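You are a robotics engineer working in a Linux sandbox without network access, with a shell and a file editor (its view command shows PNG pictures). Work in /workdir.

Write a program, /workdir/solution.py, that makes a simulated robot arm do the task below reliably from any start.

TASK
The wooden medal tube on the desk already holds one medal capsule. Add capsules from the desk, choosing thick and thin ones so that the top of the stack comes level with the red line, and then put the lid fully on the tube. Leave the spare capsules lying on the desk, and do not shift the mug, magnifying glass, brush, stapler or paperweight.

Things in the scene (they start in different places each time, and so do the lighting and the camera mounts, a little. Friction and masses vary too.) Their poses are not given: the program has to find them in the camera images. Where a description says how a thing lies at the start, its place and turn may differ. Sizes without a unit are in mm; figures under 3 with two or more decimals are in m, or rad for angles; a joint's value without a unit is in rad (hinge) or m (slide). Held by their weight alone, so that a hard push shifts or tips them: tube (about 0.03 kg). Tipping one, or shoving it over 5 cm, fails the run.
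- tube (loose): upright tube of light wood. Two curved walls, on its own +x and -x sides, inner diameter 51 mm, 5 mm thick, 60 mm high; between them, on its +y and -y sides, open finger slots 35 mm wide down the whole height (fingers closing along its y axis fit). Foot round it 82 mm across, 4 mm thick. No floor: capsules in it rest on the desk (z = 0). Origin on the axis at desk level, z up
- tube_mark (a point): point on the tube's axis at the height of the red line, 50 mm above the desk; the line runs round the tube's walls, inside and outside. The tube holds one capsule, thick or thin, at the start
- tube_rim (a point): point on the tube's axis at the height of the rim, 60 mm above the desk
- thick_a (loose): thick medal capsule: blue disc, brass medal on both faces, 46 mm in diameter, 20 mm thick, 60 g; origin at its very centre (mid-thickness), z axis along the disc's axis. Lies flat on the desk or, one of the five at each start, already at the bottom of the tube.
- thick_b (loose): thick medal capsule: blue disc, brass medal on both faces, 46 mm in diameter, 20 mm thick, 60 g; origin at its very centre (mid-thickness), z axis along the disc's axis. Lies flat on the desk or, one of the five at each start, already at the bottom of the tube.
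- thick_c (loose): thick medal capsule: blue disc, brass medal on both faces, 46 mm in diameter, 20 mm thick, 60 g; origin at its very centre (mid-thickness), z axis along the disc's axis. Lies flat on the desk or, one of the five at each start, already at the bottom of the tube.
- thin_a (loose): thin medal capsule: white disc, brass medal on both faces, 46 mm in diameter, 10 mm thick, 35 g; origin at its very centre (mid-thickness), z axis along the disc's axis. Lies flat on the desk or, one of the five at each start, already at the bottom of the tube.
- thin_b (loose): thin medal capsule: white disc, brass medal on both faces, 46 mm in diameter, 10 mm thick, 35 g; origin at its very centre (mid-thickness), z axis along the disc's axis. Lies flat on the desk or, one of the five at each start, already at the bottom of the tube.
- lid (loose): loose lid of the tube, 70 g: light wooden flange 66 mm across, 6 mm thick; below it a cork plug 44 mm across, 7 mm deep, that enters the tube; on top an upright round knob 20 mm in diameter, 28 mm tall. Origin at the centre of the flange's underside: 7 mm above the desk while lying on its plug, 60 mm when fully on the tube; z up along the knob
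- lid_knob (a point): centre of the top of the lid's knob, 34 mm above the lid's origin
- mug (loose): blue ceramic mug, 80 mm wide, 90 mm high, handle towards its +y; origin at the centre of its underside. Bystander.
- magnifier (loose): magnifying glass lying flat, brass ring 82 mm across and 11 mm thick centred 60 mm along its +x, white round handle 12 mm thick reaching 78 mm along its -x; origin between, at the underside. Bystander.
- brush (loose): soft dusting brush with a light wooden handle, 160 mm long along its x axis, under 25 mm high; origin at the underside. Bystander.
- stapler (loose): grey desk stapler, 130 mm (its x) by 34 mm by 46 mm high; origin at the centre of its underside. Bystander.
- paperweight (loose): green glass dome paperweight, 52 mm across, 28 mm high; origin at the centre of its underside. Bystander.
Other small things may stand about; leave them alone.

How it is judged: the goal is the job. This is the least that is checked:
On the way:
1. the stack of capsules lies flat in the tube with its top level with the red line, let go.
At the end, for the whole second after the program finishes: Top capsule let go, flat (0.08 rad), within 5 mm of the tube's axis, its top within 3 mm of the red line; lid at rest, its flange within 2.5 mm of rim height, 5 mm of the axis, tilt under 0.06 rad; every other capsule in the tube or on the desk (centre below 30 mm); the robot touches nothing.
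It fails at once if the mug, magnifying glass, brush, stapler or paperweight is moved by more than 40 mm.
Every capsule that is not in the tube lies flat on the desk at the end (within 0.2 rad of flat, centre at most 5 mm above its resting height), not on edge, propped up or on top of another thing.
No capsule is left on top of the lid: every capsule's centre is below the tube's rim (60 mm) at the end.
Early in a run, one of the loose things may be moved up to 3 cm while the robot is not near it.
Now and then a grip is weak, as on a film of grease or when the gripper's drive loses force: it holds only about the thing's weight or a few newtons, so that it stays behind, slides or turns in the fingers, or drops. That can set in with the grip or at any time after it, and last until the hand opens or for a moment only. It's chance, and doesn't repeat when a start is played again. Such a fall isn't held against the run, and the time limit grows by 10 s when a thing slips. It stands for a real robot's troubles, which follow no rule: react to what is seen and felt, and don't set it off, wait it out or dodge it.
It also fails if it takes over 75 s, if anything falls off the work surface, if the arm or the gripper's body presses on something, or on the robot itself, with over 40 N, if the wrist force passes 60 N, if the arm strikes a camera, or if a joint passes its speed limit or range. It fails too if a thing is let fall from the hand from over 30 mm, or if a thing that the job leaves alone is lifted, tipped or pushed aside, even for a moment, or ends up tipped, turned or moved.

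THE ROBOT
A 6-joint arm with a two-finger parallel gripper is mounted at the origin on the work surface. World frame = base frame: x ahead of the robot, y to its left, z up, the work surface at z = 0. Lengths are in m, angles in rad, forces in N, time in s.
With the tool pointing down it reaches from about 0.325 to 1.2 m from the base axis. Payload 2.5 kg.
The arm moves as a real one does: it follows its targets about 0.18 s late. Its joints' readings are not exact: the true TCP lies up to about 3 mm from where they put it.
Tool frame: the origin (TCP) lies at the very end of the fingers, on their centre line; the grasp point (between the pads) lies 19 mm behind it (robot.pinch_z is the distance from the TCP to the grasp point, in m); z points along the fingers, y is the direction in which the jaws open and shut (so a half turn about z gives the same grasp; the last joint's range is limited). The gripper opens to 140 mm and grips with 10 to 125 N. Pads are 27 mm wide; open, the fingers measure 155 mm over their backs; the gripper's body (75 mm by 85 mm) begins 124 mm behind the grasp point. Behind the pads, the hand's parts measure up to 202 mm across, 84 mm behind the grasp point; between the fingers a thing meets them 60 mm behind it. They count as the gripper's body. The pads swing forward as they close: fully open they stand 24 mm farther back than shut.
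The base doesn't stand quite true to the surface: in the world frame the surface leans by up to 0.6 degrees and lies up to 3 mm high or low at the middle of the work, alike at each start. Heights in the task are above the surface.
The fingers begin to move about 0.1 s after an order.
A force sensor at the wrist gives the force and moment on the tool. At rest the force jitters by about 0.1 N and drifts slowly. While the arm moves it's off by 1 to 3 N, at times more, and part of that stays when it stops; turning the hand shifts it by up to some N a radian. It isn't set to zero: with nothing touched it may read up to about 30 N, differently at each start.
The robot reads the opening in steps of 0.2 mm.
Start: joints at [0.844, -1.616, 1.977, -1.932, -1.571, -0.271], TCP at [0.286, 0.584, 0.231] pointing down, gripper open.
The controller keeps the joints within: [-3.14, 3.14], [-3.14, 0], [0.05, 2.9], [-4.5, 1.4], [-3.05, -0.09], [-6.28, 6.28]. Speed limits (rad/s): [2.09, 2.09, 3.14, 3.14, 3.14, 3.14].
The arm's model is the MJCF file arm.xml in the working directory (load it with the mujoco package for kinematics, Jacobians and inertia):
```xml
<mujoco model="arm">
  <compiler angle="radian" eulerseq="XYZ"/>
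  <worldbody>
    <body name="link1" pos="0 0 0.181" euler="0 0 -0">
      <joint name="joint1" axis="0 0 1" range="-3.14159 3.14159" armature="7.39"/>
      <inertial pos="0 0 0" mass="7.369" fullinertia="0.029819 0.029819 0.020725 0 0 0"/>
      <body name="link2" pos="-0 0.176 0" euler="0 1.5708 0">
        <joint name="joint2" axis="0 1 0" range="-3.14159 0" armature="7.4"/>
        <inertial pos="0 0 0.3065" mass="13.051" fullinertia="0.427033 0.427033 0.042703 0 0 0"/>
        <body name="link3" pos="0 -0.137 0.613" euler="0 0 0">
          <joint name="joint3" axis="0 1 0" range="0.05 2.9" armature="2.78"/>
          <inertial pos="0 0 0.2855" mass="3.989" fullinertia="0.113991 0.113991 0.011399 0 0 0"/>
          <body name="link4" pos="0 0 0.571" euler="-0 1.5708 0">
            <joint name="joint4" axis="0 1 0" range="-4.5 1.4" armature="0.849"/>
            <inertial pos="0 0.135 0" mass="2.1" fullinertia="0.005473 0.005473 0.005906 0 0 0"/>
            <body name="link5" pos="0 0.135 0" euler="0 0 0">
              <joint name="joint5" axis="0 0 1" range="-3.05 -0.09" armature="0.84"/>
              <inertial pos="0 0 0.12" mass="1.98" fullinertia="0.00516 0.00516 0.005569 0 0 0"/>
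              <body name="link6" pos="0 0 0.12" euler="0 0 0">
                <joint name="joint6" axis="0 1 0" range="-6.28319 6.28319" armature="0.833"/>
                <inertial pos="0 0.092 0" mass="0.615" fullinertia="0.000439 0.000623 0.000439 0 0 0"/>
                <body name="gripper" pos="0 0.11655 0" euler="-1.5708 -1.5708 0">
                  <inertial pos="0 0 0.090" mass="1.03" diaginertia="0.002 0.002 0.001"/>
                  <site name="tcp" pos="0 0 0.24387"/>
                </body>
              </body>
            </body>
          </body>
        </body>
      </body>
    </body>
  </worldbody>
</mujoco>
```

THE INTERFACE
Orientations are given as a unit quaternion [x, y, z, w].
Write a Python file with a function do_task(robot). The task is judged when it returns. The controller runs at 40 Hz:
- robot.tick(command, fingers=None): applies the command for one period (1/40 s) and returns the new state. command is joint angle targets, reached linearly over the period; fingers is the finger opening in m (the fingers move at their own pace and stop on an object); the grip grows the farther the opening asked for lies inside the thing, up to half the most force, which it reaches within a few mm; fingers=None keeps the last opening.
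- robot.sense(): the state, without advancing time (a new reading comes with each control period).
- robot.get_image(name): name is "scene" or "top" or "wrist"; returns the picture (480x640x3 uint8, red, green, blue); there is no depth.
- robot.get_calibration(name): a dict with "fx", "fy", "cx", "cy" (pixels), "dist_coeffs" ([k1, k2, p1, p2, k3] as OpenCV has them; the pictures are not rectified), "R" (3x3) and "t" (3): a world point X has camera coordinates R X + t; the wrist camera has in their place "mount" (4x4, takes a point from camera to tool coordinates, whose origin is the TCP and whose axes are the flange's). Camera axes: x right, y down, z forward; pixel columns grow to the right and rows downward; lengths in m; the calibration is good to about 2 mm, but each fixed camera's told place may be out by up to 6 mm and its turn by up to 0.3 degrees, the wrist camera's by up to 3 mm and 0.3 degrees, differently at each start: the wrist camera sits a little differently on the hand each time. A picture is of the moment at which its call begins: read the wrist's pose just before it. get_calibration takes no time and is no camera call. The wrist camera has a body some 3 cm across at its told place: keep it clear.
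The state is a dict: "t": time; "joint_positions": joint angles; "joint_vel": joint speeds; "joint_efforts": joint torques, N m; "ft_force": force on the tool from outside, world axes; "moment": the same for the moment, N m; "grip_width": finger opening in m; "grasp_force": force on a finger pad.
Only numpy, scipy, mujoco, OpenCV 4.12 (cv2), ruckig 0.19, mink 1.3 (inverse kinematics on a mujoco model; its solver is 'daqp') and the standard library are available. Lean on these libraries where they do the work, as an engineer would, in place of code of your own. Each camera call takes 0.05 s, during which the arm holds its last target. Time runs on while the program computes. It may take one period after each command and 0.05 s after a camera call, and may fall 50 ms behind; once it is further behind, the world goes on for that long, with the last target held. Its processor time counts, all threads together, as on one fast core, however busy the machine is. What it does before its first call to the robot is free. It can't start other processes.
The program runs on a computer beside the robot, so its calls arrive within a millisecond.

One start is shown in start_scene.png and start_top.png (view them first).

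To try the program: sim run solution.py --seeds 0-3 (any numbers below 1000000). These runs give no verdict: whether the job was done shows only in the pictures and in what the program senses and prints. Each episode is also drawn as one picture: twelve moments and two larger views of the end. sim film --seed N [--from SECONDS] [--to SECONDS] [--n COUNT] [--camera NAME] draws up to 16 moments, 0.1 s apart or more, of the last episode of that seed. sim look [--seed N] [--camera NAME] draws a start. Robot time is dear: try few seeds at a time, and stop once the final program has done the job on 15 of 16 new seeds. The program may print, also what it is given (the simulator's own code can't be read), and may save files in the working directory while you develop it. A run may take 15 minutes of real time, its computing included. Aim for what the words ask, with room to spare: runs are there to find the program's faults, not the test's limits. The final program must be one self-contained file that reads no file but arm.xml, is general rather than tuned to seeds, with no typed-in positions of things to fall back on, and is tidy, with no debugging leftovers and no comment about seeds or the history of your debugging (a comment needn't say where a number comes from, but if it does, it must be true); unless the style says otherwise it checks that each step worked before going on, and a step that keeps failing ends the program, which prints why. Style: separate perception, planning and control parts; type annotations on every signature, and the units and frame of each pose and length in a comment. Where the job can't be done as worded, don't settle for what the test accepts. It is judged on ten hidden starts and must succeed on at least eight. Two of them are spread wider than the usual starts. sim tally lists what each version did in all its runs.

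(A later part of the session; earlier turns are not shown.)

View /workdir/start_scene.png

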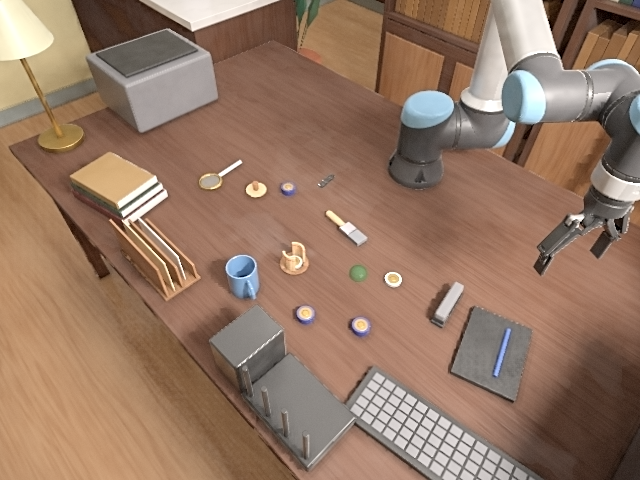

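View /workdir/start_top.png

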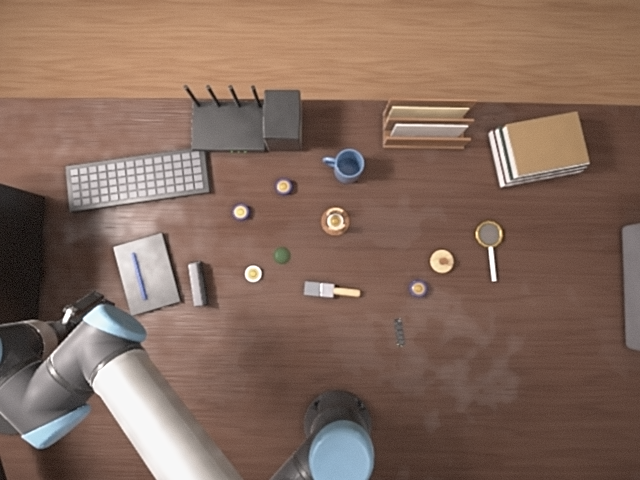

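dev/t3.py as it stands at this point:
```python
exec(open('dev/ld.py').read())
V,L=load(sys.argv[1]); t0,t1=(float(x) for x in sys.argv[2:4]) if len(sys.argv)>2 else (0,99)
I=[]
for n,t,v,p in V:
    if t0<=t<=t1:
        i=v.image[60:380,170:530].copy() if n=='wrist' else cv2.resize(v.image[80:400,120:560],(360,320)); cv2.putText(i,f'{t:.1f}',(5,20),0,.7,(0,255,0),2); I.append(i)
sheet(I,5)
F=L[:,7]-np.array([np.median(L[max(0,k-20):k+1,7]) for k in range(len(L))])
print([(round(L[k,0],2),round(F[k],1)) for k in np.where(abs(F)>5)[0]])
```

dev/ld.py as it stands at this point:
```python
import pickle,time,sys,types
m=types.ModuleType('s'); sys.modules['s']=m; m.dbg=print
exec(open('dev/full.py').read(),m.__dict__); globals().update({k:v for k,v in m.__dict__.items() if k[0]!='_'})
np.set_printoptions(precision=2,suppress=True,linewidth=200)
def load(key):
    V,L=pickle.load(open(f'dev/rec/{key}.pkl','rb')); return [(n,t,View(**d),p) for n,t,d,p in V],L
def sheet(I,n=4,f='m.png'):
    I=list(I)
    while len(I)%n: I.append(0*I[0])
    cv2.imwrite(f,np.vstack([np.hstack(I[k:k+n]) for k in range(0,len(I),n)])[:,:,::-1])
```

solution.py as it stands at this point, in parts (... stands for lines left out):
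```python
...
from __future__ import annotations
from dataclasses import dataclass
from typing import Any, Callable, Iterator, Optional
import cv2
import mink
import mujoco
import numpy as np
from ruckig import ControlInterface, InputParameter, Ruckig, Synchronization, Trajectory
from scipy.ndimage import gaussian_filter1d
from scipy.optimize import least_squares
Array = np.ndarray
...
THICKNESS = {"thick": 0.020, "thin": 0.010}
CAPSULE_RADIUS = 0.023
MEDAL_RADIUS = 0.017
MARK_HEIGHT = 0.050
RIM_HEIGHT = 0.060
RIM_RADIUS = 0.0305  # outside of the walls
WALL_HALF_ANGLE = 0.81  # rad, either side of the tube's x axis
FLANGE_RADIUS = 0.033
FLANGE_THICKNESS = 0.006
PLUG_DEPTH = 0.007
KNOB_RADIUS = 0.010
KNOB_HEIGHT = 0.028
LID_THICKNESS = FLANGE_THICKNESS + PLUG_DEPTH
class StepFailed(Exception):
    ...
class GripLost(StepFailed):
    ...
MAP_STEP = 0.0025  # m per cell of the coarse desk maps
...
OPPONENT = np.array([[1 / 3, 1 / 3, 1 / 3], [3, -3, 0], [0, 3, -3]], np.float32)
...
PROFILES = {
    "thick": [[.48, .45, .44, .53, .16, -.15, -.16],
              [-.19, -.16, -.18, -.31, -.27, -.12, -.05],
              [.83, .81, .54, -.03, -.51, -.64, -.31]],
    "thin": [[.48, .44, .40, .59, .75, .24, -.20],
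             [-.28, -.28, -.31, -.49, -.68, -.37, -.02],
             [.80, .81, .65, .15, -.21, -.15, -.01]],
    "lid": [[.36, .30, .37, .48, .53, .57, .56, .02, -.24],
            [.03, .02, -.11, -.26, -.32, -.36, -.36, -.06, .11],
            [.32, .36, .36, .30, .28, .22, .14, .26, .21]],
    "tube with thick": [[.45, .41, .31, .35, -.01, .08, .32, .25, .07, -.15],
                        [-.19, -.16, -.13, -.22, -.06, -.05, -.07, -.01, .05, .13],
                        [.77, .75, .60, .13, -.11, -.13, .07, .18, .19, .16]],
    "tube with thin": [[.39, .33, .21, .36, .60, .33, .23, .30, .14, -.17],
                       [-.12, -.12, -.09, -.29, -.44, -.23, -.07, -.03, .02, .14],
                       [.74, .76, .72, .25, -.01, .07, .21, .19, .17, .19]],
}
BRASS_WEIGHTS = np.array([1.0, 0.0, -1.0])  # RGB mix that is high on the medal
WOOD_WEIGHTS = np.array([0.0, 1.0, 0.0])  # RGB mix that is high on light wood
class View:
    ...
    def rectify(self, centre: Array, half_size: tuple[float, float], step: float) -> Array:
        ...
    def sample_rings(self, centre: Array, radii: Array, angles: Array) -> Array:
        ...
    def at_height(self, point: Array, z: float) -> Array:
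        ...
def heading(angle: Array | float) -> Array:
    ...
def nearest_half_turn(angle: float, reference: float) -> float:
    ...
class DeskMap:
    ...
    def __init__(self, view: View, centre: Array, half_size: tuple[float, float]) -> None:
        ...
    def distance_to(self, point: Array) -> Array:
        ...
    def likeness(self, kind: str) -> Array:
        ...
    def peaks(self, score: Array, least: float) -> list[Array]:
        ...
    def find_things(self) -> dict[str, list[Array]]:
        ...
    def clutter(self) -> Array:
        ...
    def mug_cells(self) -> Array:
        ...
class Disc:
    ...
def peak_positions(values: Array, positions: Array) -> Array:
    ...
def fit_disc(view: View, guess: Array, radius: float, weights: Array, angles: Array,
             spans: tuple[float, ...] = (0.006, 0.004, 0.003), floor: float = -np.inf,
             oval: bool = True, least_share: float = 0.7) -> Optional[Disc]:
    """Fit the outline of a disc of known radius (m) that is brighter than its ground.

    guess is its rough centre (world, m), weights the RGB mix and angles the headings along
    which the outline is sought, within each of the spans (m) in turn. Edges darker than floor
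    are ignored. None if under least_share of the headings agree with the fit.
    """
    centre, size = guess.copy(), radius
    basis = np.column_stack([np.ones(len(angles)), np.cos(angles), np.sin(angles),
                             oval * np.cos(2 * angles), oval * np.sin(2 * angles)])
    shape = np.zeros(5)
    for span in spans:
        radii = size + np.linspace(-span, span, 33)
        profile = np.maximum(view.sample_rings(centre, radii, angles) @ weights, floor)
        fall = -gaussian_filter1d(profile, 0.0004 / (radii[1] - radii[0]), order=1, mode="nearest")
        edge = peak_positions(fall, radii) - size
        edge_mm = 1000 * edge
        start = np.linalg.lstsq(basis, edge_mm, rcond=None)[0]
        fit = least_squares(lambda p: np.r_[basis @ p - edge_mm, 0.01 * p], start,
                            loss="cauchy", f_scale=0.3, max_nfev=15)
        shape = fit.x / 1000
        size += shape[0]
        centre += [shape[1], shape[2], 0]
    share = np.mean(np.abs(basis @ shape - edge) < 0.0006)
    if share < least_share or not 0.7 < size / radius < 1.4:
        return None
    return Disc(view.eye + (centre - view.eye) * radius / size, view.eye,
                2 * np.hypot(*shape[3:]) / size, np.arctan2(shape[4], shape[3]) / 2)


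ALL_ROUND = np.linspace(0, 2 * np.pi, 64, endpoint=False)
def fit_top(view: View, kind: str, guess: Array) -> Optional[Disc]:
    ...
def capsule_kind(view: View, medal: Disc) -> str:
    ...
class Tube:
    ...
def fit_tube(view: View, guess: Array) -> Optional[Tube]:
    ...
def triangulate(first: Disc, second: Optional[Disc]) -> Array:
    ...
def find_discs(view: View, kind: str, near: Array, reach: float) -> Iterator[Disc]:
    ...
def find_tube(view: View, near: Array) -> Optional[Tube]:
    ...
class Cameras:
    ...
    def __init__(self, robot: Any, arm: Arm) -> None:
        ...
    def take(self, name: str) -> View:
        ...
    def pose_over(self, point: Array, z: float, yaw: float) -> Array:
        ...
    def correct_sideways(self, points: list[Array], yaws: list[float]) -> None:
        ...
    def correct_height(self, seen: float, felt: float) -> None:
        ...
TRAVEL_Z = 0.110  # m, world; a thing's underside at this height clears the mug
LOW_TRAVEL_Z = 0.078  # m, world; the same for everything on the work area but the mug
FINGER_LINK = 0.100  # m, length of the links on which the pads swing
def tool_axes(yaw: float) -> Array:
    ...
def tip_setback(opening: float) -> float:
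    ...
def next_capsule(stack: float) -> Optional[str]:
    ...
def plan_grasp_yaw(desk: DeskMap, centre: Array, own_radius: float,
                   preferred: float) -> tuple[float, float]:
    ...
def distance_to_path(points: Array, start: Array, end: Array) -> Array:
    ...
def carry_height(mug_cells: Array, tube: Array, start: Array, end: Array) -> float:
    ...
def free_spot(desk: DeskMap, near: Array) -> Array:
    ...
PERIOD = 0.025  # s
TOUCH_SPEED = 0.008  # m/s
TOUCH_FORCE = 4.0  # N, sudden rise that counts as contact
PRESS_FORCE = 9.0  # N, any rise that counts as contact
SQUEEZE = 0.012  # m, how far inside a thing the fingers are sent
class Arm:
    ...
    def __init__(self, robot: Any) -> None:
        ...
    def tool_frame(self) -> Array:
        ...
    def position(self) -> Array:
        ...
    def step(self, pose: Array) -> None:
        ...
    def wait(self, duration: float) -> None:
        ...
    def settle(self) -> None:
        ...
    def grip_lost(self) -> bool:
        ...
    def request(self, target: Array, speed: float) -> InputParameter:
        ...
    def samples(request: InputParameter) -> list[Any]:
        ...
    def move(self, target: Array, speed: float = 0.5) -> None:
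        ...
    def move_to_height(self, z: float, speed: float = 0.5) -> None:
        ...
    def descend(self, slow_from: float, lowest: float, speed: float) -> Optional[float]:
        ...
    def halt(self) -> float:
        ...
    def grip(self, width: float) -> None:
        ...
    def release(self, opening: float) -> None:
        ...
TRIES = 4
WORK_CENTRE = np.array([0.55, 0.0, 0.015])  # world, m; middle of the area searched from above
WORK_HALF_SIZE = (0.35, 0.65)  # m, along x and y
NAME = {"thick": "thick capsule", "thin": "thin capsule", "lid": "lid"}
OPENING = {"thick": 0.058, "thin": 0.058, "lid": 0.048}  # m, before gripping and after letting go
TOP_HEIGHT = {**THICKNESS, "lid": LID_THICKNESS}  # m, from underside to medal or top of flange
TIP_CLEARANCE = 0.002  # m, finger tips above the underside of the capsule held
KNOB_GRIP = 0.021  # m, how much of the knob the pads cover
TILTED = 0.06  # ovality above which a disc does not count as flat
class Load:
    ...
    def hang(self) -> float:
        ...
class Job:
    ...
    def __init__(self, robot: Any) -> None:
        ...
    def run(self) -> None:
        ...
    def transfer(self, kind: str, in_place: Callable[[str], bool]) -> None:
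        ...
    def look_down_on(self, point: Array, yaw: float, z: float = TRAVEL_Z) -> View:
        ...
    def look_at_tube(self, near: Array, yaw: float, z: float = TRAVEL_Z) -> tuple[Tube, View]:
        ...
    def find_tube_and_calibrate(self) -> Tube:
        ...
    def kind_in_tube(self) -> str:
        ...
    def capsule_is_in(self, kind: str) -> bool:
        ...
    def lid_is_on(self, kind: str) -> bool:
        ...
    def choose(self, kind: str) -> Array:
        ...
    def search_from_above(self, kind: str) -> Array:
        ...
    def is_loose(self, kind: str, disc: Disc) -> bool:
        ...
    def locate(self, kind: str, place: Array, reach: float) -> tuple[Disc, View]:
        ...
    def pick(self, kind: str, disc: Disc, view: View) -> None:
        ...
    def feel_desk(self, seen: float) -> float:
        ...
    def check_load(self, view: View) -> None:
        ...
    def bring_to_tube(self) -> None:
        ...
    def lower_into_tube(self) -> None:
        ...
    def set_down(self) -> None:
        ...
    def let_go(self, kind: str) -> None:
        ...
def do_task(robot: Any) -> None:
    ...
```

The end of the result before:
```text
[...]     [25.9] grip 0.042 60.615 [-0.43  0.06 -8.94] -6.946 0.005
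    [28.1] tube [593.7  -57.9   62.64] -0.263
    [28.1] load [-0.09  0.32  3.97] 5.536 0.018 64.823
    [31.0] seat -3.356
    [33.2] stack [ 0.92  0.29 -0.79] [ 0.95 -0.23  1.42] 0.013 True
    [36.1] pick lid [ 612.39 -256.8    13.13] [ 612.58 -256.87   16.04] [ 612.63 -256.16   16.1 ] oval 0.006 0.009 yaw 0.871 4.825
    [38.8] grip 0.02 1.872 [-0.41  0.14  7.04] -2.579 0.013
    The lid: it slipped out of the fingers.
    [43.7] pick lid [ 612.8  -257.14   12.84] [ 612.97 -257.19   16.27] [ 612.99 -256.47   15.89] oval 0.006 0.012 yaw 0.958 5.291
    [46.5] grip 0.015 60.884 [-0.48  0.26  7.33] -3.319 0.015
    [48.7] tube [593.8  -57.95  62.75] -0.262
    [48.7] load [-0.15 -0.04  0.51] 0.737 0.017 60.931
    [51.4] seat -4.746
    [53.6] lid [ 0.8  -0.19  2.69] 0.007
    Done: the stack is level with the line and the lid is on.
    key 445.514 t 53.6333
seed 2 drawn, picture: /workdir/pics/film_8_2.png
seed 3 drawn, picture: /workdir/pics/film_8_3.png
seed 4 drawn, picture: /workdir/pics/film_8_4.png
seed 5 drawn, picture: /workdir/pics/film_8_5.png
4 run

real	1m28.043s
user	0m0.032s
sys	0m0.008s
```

```bash
cd /workdir; sed -i "s/key = f.*/key = f\"{abs(robot.get_calibration('top')['t'][0])*1e5:.0f}\"/" dev/wrap.py; python dev/t3.py 445.514 >/dev/null; cat > dev/t4.py <<'E'
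exec(open('dev/ld.py').read())
V,L=load(sys.argv[1]); a=[float(x) for x in sys.argv[2:]]
for t0,t1 in zip(a[::2],a[1::2]): print(L[(L[:,0]>t0)&(L[:,0]<t1)][::2][:,[0,1,2,3,7,8,9]]*[1,1e3,1e3,1e3,1,1e3,1])
E
python dev/t4.py 445.514 25.7 28.2 38.3 40; python -c "
import cv2,numpy as np
cv2.imwrite('m2.png',np.vstack([cv2.imread(f'pics/film_8_{s}.png')[675:] for s in (2,3,4,5)]))"
```

View /workdir/m.png

View /workdir/m2.png

```text
[[  25.71  403.79 -190.03   -0.47   13.07   41.61   60.61]
 [  25.76  403.79 -190.03   -0.47   12.98   41.61   60.61]
 [  25.81  403.79 -190.03   -0.47   12.95   41.61   60.61]
 [  25.86  403.79 -190.03   -0.47   13.05   41.61   60.62]
 [  25.96  403.79 -190.03   -0.22   12.81   41.61   60.61]
 [  26.01  403.79 -190.03    1.53    8.41   41.61   60.91]
 [  26.06  403.79 -190.03    6.25   -2.51   41.41   61.66]
 [  26.11  403.79 -190.03   14.66   -3.23   41.41   61.66]
 [  26.16  403.79 -190.03   26.07   -3.45   41.41   61.66]
 [  26.21  403.79 -190.03   39.01   -3.56   41.41   61.66]
 [  26.26  403.79 -190.03   51.98   -3.56   41.41   61.67]
 [  26.31  403.79 -190.03   63.48   -2.94   41.41   61.67]
 [  26.36  403.79 -190.03   72.05   -2.56   41.41   61.67]
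 [  26.41  403.79 -190.03   76.92   -2.1    41.41   61.67]
 [  26.46  403.79 -190.03   78.77   -2.17   41.41   61.67]
 [  26.51  403.79 -190.03   79.06   -1.11   41.41   61.69]
 [  26.56  403.8  -190.01   79.06   -1.51   41.41   61.62]
 [  26.61  404.22 -189.57   79.06   -1.39   44.7    13.41]
 [  26.66  405.77 -187.9    79.06   -1.64   45.53    4.16]
 [  26.71  409.05 -184.36   79.06   -1.81   45.53    3.21]
 [  26.76  414.16 -178.85   79.06   -2.1    45.53    2.68]
 [  26.81  421.09 -171.38   79.06   -2.2    40.79   64.81]
 [  26.86  429.83 -161.96   79.06   -2.38   40.79   64.81]
 [  26.91  440.   -151.     79.06   -1.96   40.79   64.81]
 [  26.96  450.85 -139.31   79.06   -2.07   40.79   64.81]
 [  27.01  461.8  -127.51   79.06   -2.76   40.79   64.81]
 [  27.06  472.74 -115.72   79.06   -2.84   40.79   64.81]
 [  27.11  483.61 -104.     79.06   -2.09   40.79   64.81]
 [  27.16  493.85  -92.97   79.06   -1.62   40.79   64.81]
 [  27.21  502.7   -83.42   79.06   -1.21   40.79   64.81]
 [  27.26  509.76  -75.82   79.06   -2.4    40.79   64.82]
 [  27.31  514.98  -70.19   79.06   -2.53   40.79   64.82]
 [  27.36  518.39  -66.52   79.06   -2.86   40.79   64.82]
 [  27.41  520.04  -64.74   79.06   -2.81   40.79   64.82]
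 [  27.46  520.51  -64.24   79.06   -2.63   40.79   64.82]
 [  27.51  520.53  -64.22   79.06   -1.73   40.79   64.82]
 [  27.56  520.53  -64.22   79.06   -1.82   40.79   64.82]
 [  27.61  520.53  -64.22   79.06   -2.27   40.79   64.82]
 [  27.66  520.53  -64.22   79.06   -1.74   40.79   64.82]
 [  27.71  520.53  -64.22   79.06   -2.12   40.79   64.82]
 [  27.76  520.53  -64.22   79.06   -2.22   40.79   64.82]
 [  27.81  520.53  -64.22   79.06   -2.63   40.79   64.82]
 [  27.86  520.53  -64.22   79.06   -2.5    40.79   64.82]
 [  27.91  520.53  -64.22   79.06   -2.43   40.79   64.82]
 [  27.96  520.53  -64.22   79.06   -2.34   40.79   64.82]
 [  28.01  520.53  -64.22   79.06   -2.32   40.79   64.82]
 [  28.11  520.56  -64.21   79.06   -2.42   40.79   64.82]
 [  28.16  521.37  -64.14   79.04   -2.42   40.79   64.82]]
[[  38.31  612.39 -256.8    20.13   -1.9    21.63    0.  ]
 [  38.36  612.39 -256.8    20.13   -1.73   19.98    0.65]
 [  38.41  612.39 -256.8    20.13    0.47   18.75   12.42]
 [  38.46  612.39 -256.8    20.13    2.18   17.72   27.23]
 [  38.51  612.39 -256.8    20.13    3.38   16.69   43.08]
 [  38.56  612.39 -256.8    20.13    0.61   15.66   58.65]
 [  38.61  612.39 -256.8    20.13    0.27   15.66   57.53]
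 [  38.66  612.39 -256.8    20.13   -1.73   18.33   13.78]
 [  38.71  612.39 -256.8    20.13   -2.03   19.57    2.64]
 [  38.76  612.39 -256.8    20.13   -1.84   19.78    1.87]
 [  38.86  612.39 -256.8    20.38   -1.89   19.78    1.72]
 [  38.91  612.39 -256.8    22.13   -2.16   19.78    1.7 ]
 [  38.96  612.39 -256.8    26.85   -2.76   19.78    1.68]
 [  39.01  612.39 -256.8    35.25   -2.94   19.78    1.61]
 [  39.06  612.39 -256.8    46.59   -3.47   19.78    1.49]
 [  39.11  612.39 -256.8    59.39   -2.84   19.78    1.18]
 [  39.16  612.39 -256.8    72.16   -2.77   19.78    0.73]
 [  39.21  612.39 -256.8    83.39   -2.44   16.69    0.  ]
 [  39.26  612.39 -256.8    91.63   -1.25    8.86    0.  ]
 [  39.31  612.39 -256.8    96.18   -0.99    8.65    0.  ]
 [  39.36  612.39 -256.8    97.82   -0.53    8.65    0.  ]
 [  39.41  612.39 -256.8    98.04   -0.22    8.65    0.  ]
 [  39.46  612.39 -256.8    98.04   -0.51    8.65    0.  ]
 [  39.51  612.39 -256.8    98.04   -1.25    8.65    0.  ]
 [  39.56  612.39 -256.8    98.04   -0.91   18.54    0.  ]
 [  39.61  612.39 -256.8    98.04   -1.53   30.9     0.  ]
 [  39.66  612.39 -256.8    98.04   -2.     43.47    0.  ]
 [  39.71  612.39 -256.8    98.07   -1.66   47.79    0.  ]
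 [  39.76  612.39 -256.8    98.88   -1.84   48.      0.  ]
 [  39.81  612.39 -256.8   101.91   -2.2    48.      0.  ]
 [  39.86  612.39 -256.8   107.32   -2.44   48.      0.  ]
 [  39.91  612.39 -256.8   113.73   -2.45   48.      0.  ]
 [  39.96  612.39 -256.8   119.62   -2.1    48.      0.  ]]
```

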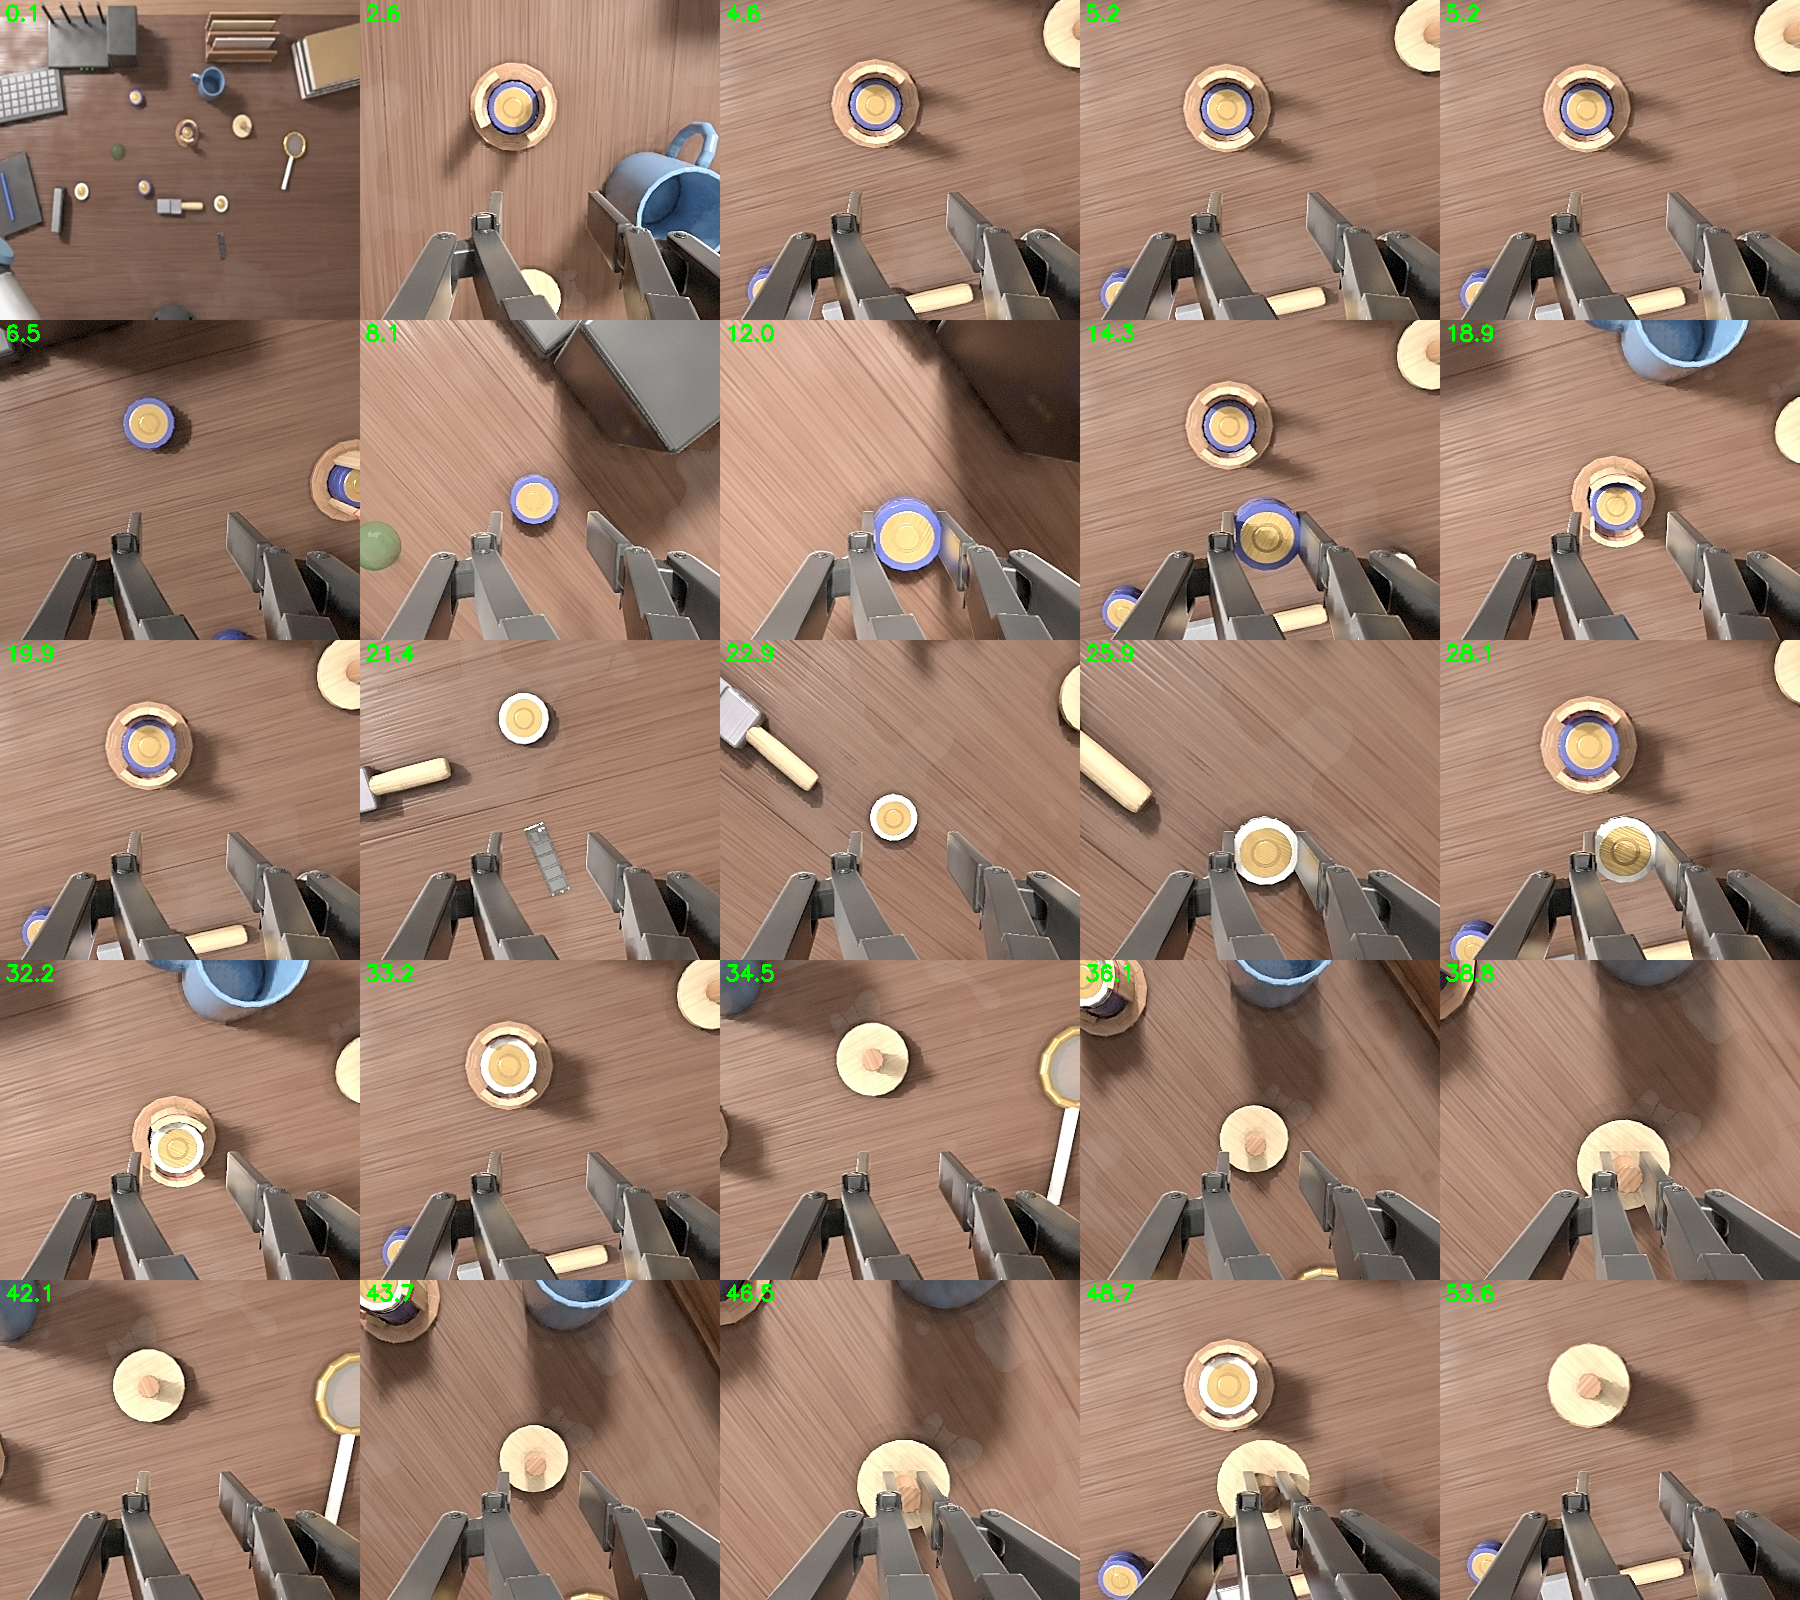

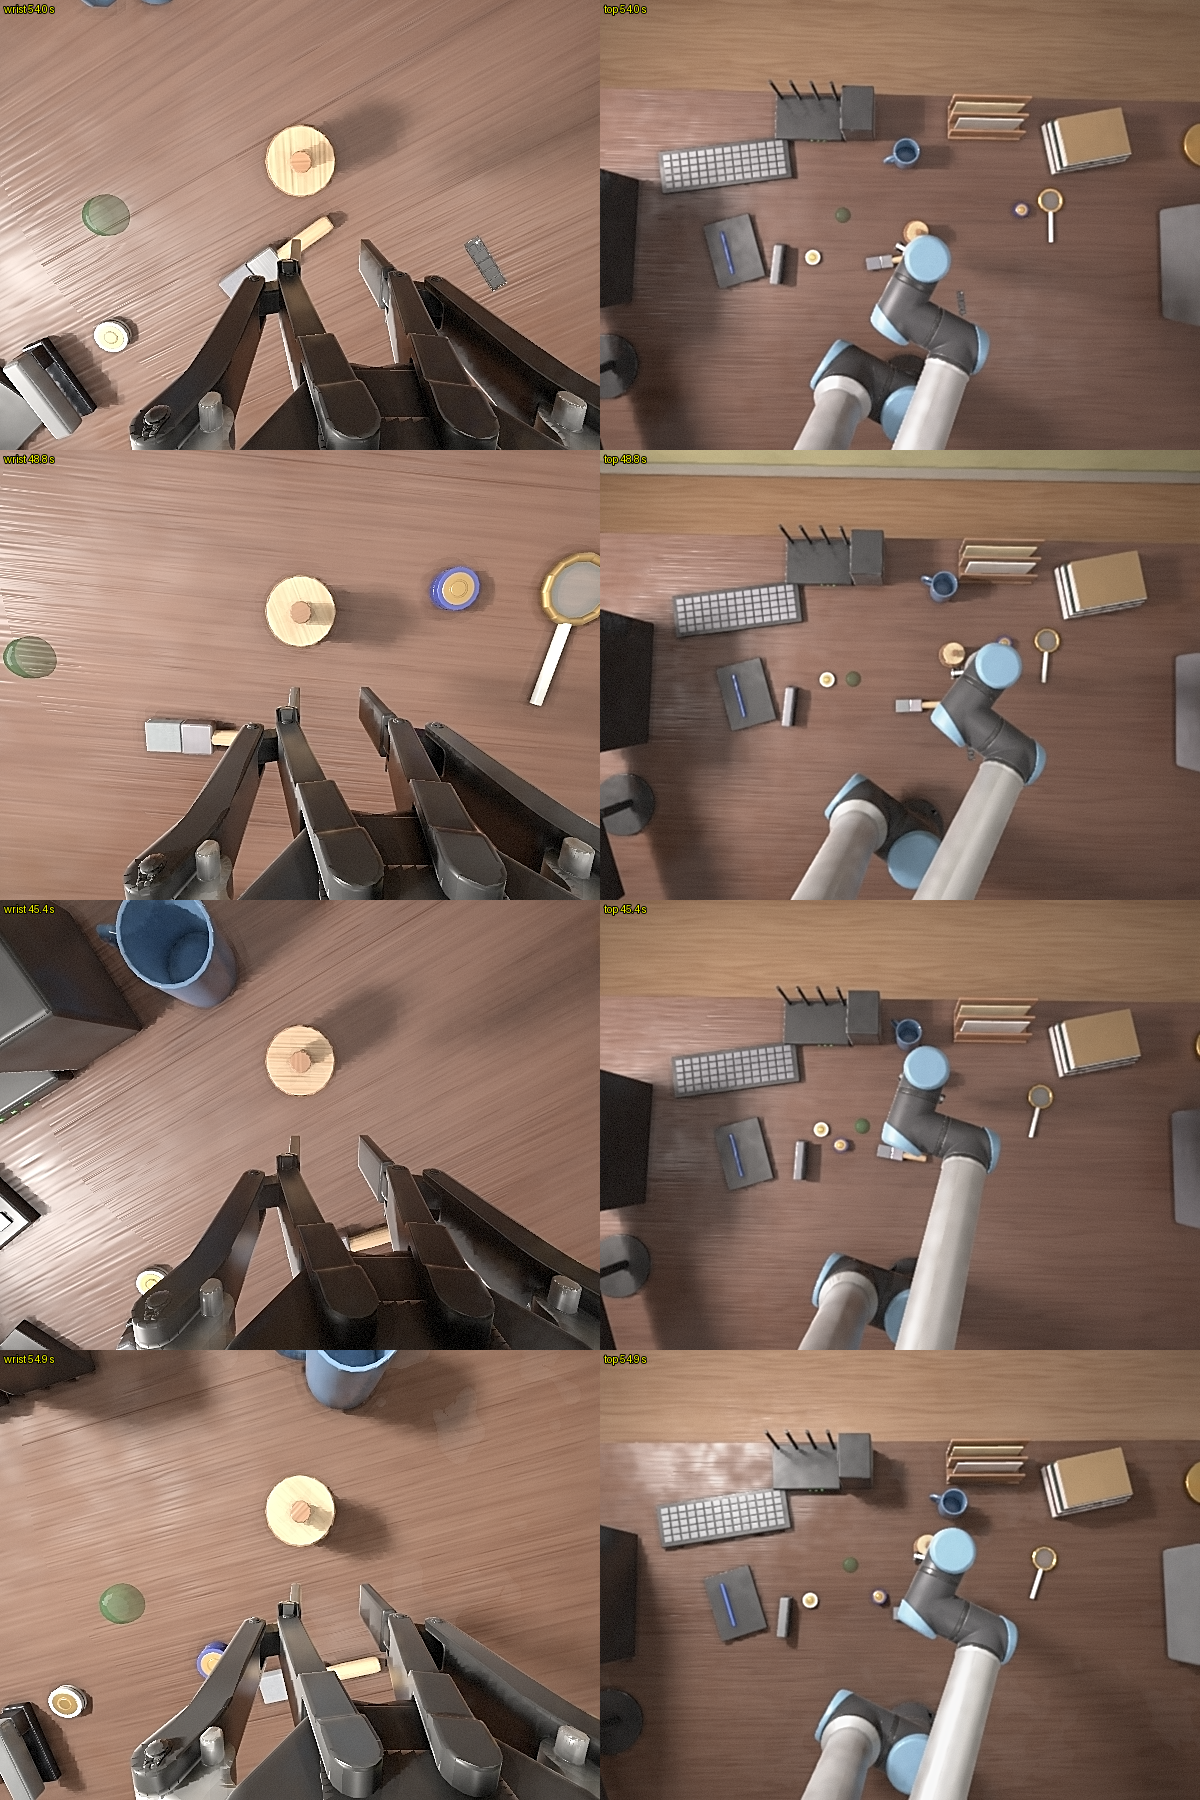

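```bash
cd /workdir; cat > dev/t5.py <<'E'
src=open('dev/full.py').read().replace('0.0004 / (radii','SIG / (radii'); open('/tmp/f.py','w').write(src)
exec(open('dev/ld.py').read().replace('dev/full.py','/tmp/f.py'))
V,L=load('445.514'); W={round(t,1):v for n,t,v,p in V}
C=[(6.5,[.6996,.126,.0192]),(8.1,[.6996,.126,.0192]),(5.2,[.5938,-.058,.021]),(14.3,[.5938,-.058,.021]),(19.9,[.5938,-.058,.041]),(28.1,[.5938,-.058,.041]),(21.4,[.4038,-.19,.009]),(22.9,[.4038,-.19,.009]),(33.2,[.5938,-.058,.051]),(48.7,[.5938,-.058,.051])]
for sig in (.0004,.0008,.0012):
  m.SIG=sig
  for w in ([1,0,-1.],[1,.5,-1],[1,1,-1.],[0,1,-1.]):
    R=[fit_disc(W[t],np.array(g),MEDAL_RADIUS,np.array(w),ALL_ROUND) for t,g in C]
    print(sig,w,np.array([r.ovality*100 if r else np.nan for r in R]),np.array([(r.centre[2]-g[2])*1e3 if r else np.nan for r,(t,g) in zip(R,C)]).round(1))
sheet([W[t].rectify(np.array(g),(.028,.028),.00016) for t,g in C],5)
E
python dev/t5.py
```

View /workdir/m.png

```text
0.0004 [1, 0, -1.0] [2.29 1.81 4.05 3.43 3.43 1.32 1.82 1.18 1.27 2.29] [5.1 4.5 4.9 8.4 4.3 6.4 4.5 5.7 3.5 2.8]
0.0004 [1, 0.5, -1] [2.06 1.1  1.35 0.9  1.42 0.8   nan  nan  nan  nan] [10.2  8.5 12.7 14.6 10.4  9.2  nan  nan  nan  nan]
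0.0004 [1, 1, -1.0] [2.01 1.31 1.27 0.84 1.35 0.74  nan  nan  nan  nan] [10.3  8.7 12.7 14.6 10.5  9.2  nan  nan  nan  nan]
0.0004 [0, 1, -1.0] [0.64 1.24 0.25 0.25 0.04 0.62 0.5  0.7  1.08 1.74] [ 6.8  5.7  8.6 10.9  6.6  6.9  6.3  6.7  5.2  4.2]
0.0008 [1, 0, -1.0] [0.62 1.16 1.09 1.73 1.11 0.98 1.42 1.15 1.14 2.15] [6.2 4.8 7.8 9.2 5.9 6.4 2.2 3.4 1.4 1. ]
0.0008 [1, 0.5, -1] [1.81 0.88 1.11 0.65 1.15 0.65 0.33  nan  nan 2.73] [ 9.5  7.6 11.9 13.7  9.7  8.7 -3.   nan  nan -4. ]
0.0008 [1, 1, -1.0] [1.93 0.96 1.14 0.71 1.15 0.73  nan  nan  nan  nan] [ 9.8  8.  12.2 14.1 10.1  9.   nan  nan  nan  nan]
0.0008 [0, 1, -1.0] [0.81 0.4  0.16 0.19 0.54 0.21 0.38 0.61 0.63 1.55] [ 6.7  4.8  8.  10.   6.8  6.8  3.7  4.2  2.7  2.2]
0.0012 [1, 0, -1.0] [0.09 0.83 0.9  0.85 0.4  0.58 1.13 1.02 1.08 2.03] [ 6.1  4.3  7.2  9.2  6.2  6.3  0.3  0.9 -0.3 -0.2]
0.0012 [1, 0.5, -1] [1.62 0.63 0.69 0.29 0.77 0.52 0.41  nan 0.68 2.27] [ 8.7  6.5 10.9 12.9  9.   8.2 -4.7  nan -4.8 -4.4]
0.0012 [1, 1, -1.0] [ 1.91  0.7   1.04  0.47  1.03  0.76 13.74 16.49   nan   nan] [ 9.3  7.1 11.8 13.7  9.8  8.9 58.9 15.7  nan  nan]
0.0012 [0, 1, -1.0] [0.81 0.38 0.18 0.45 0.44 0.19 0.33 0.5  0.47 1.4 ] [6.2 4.2 7.3 9.6 6.2 6.4 2.2 2.2 1.3 1.3]
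```

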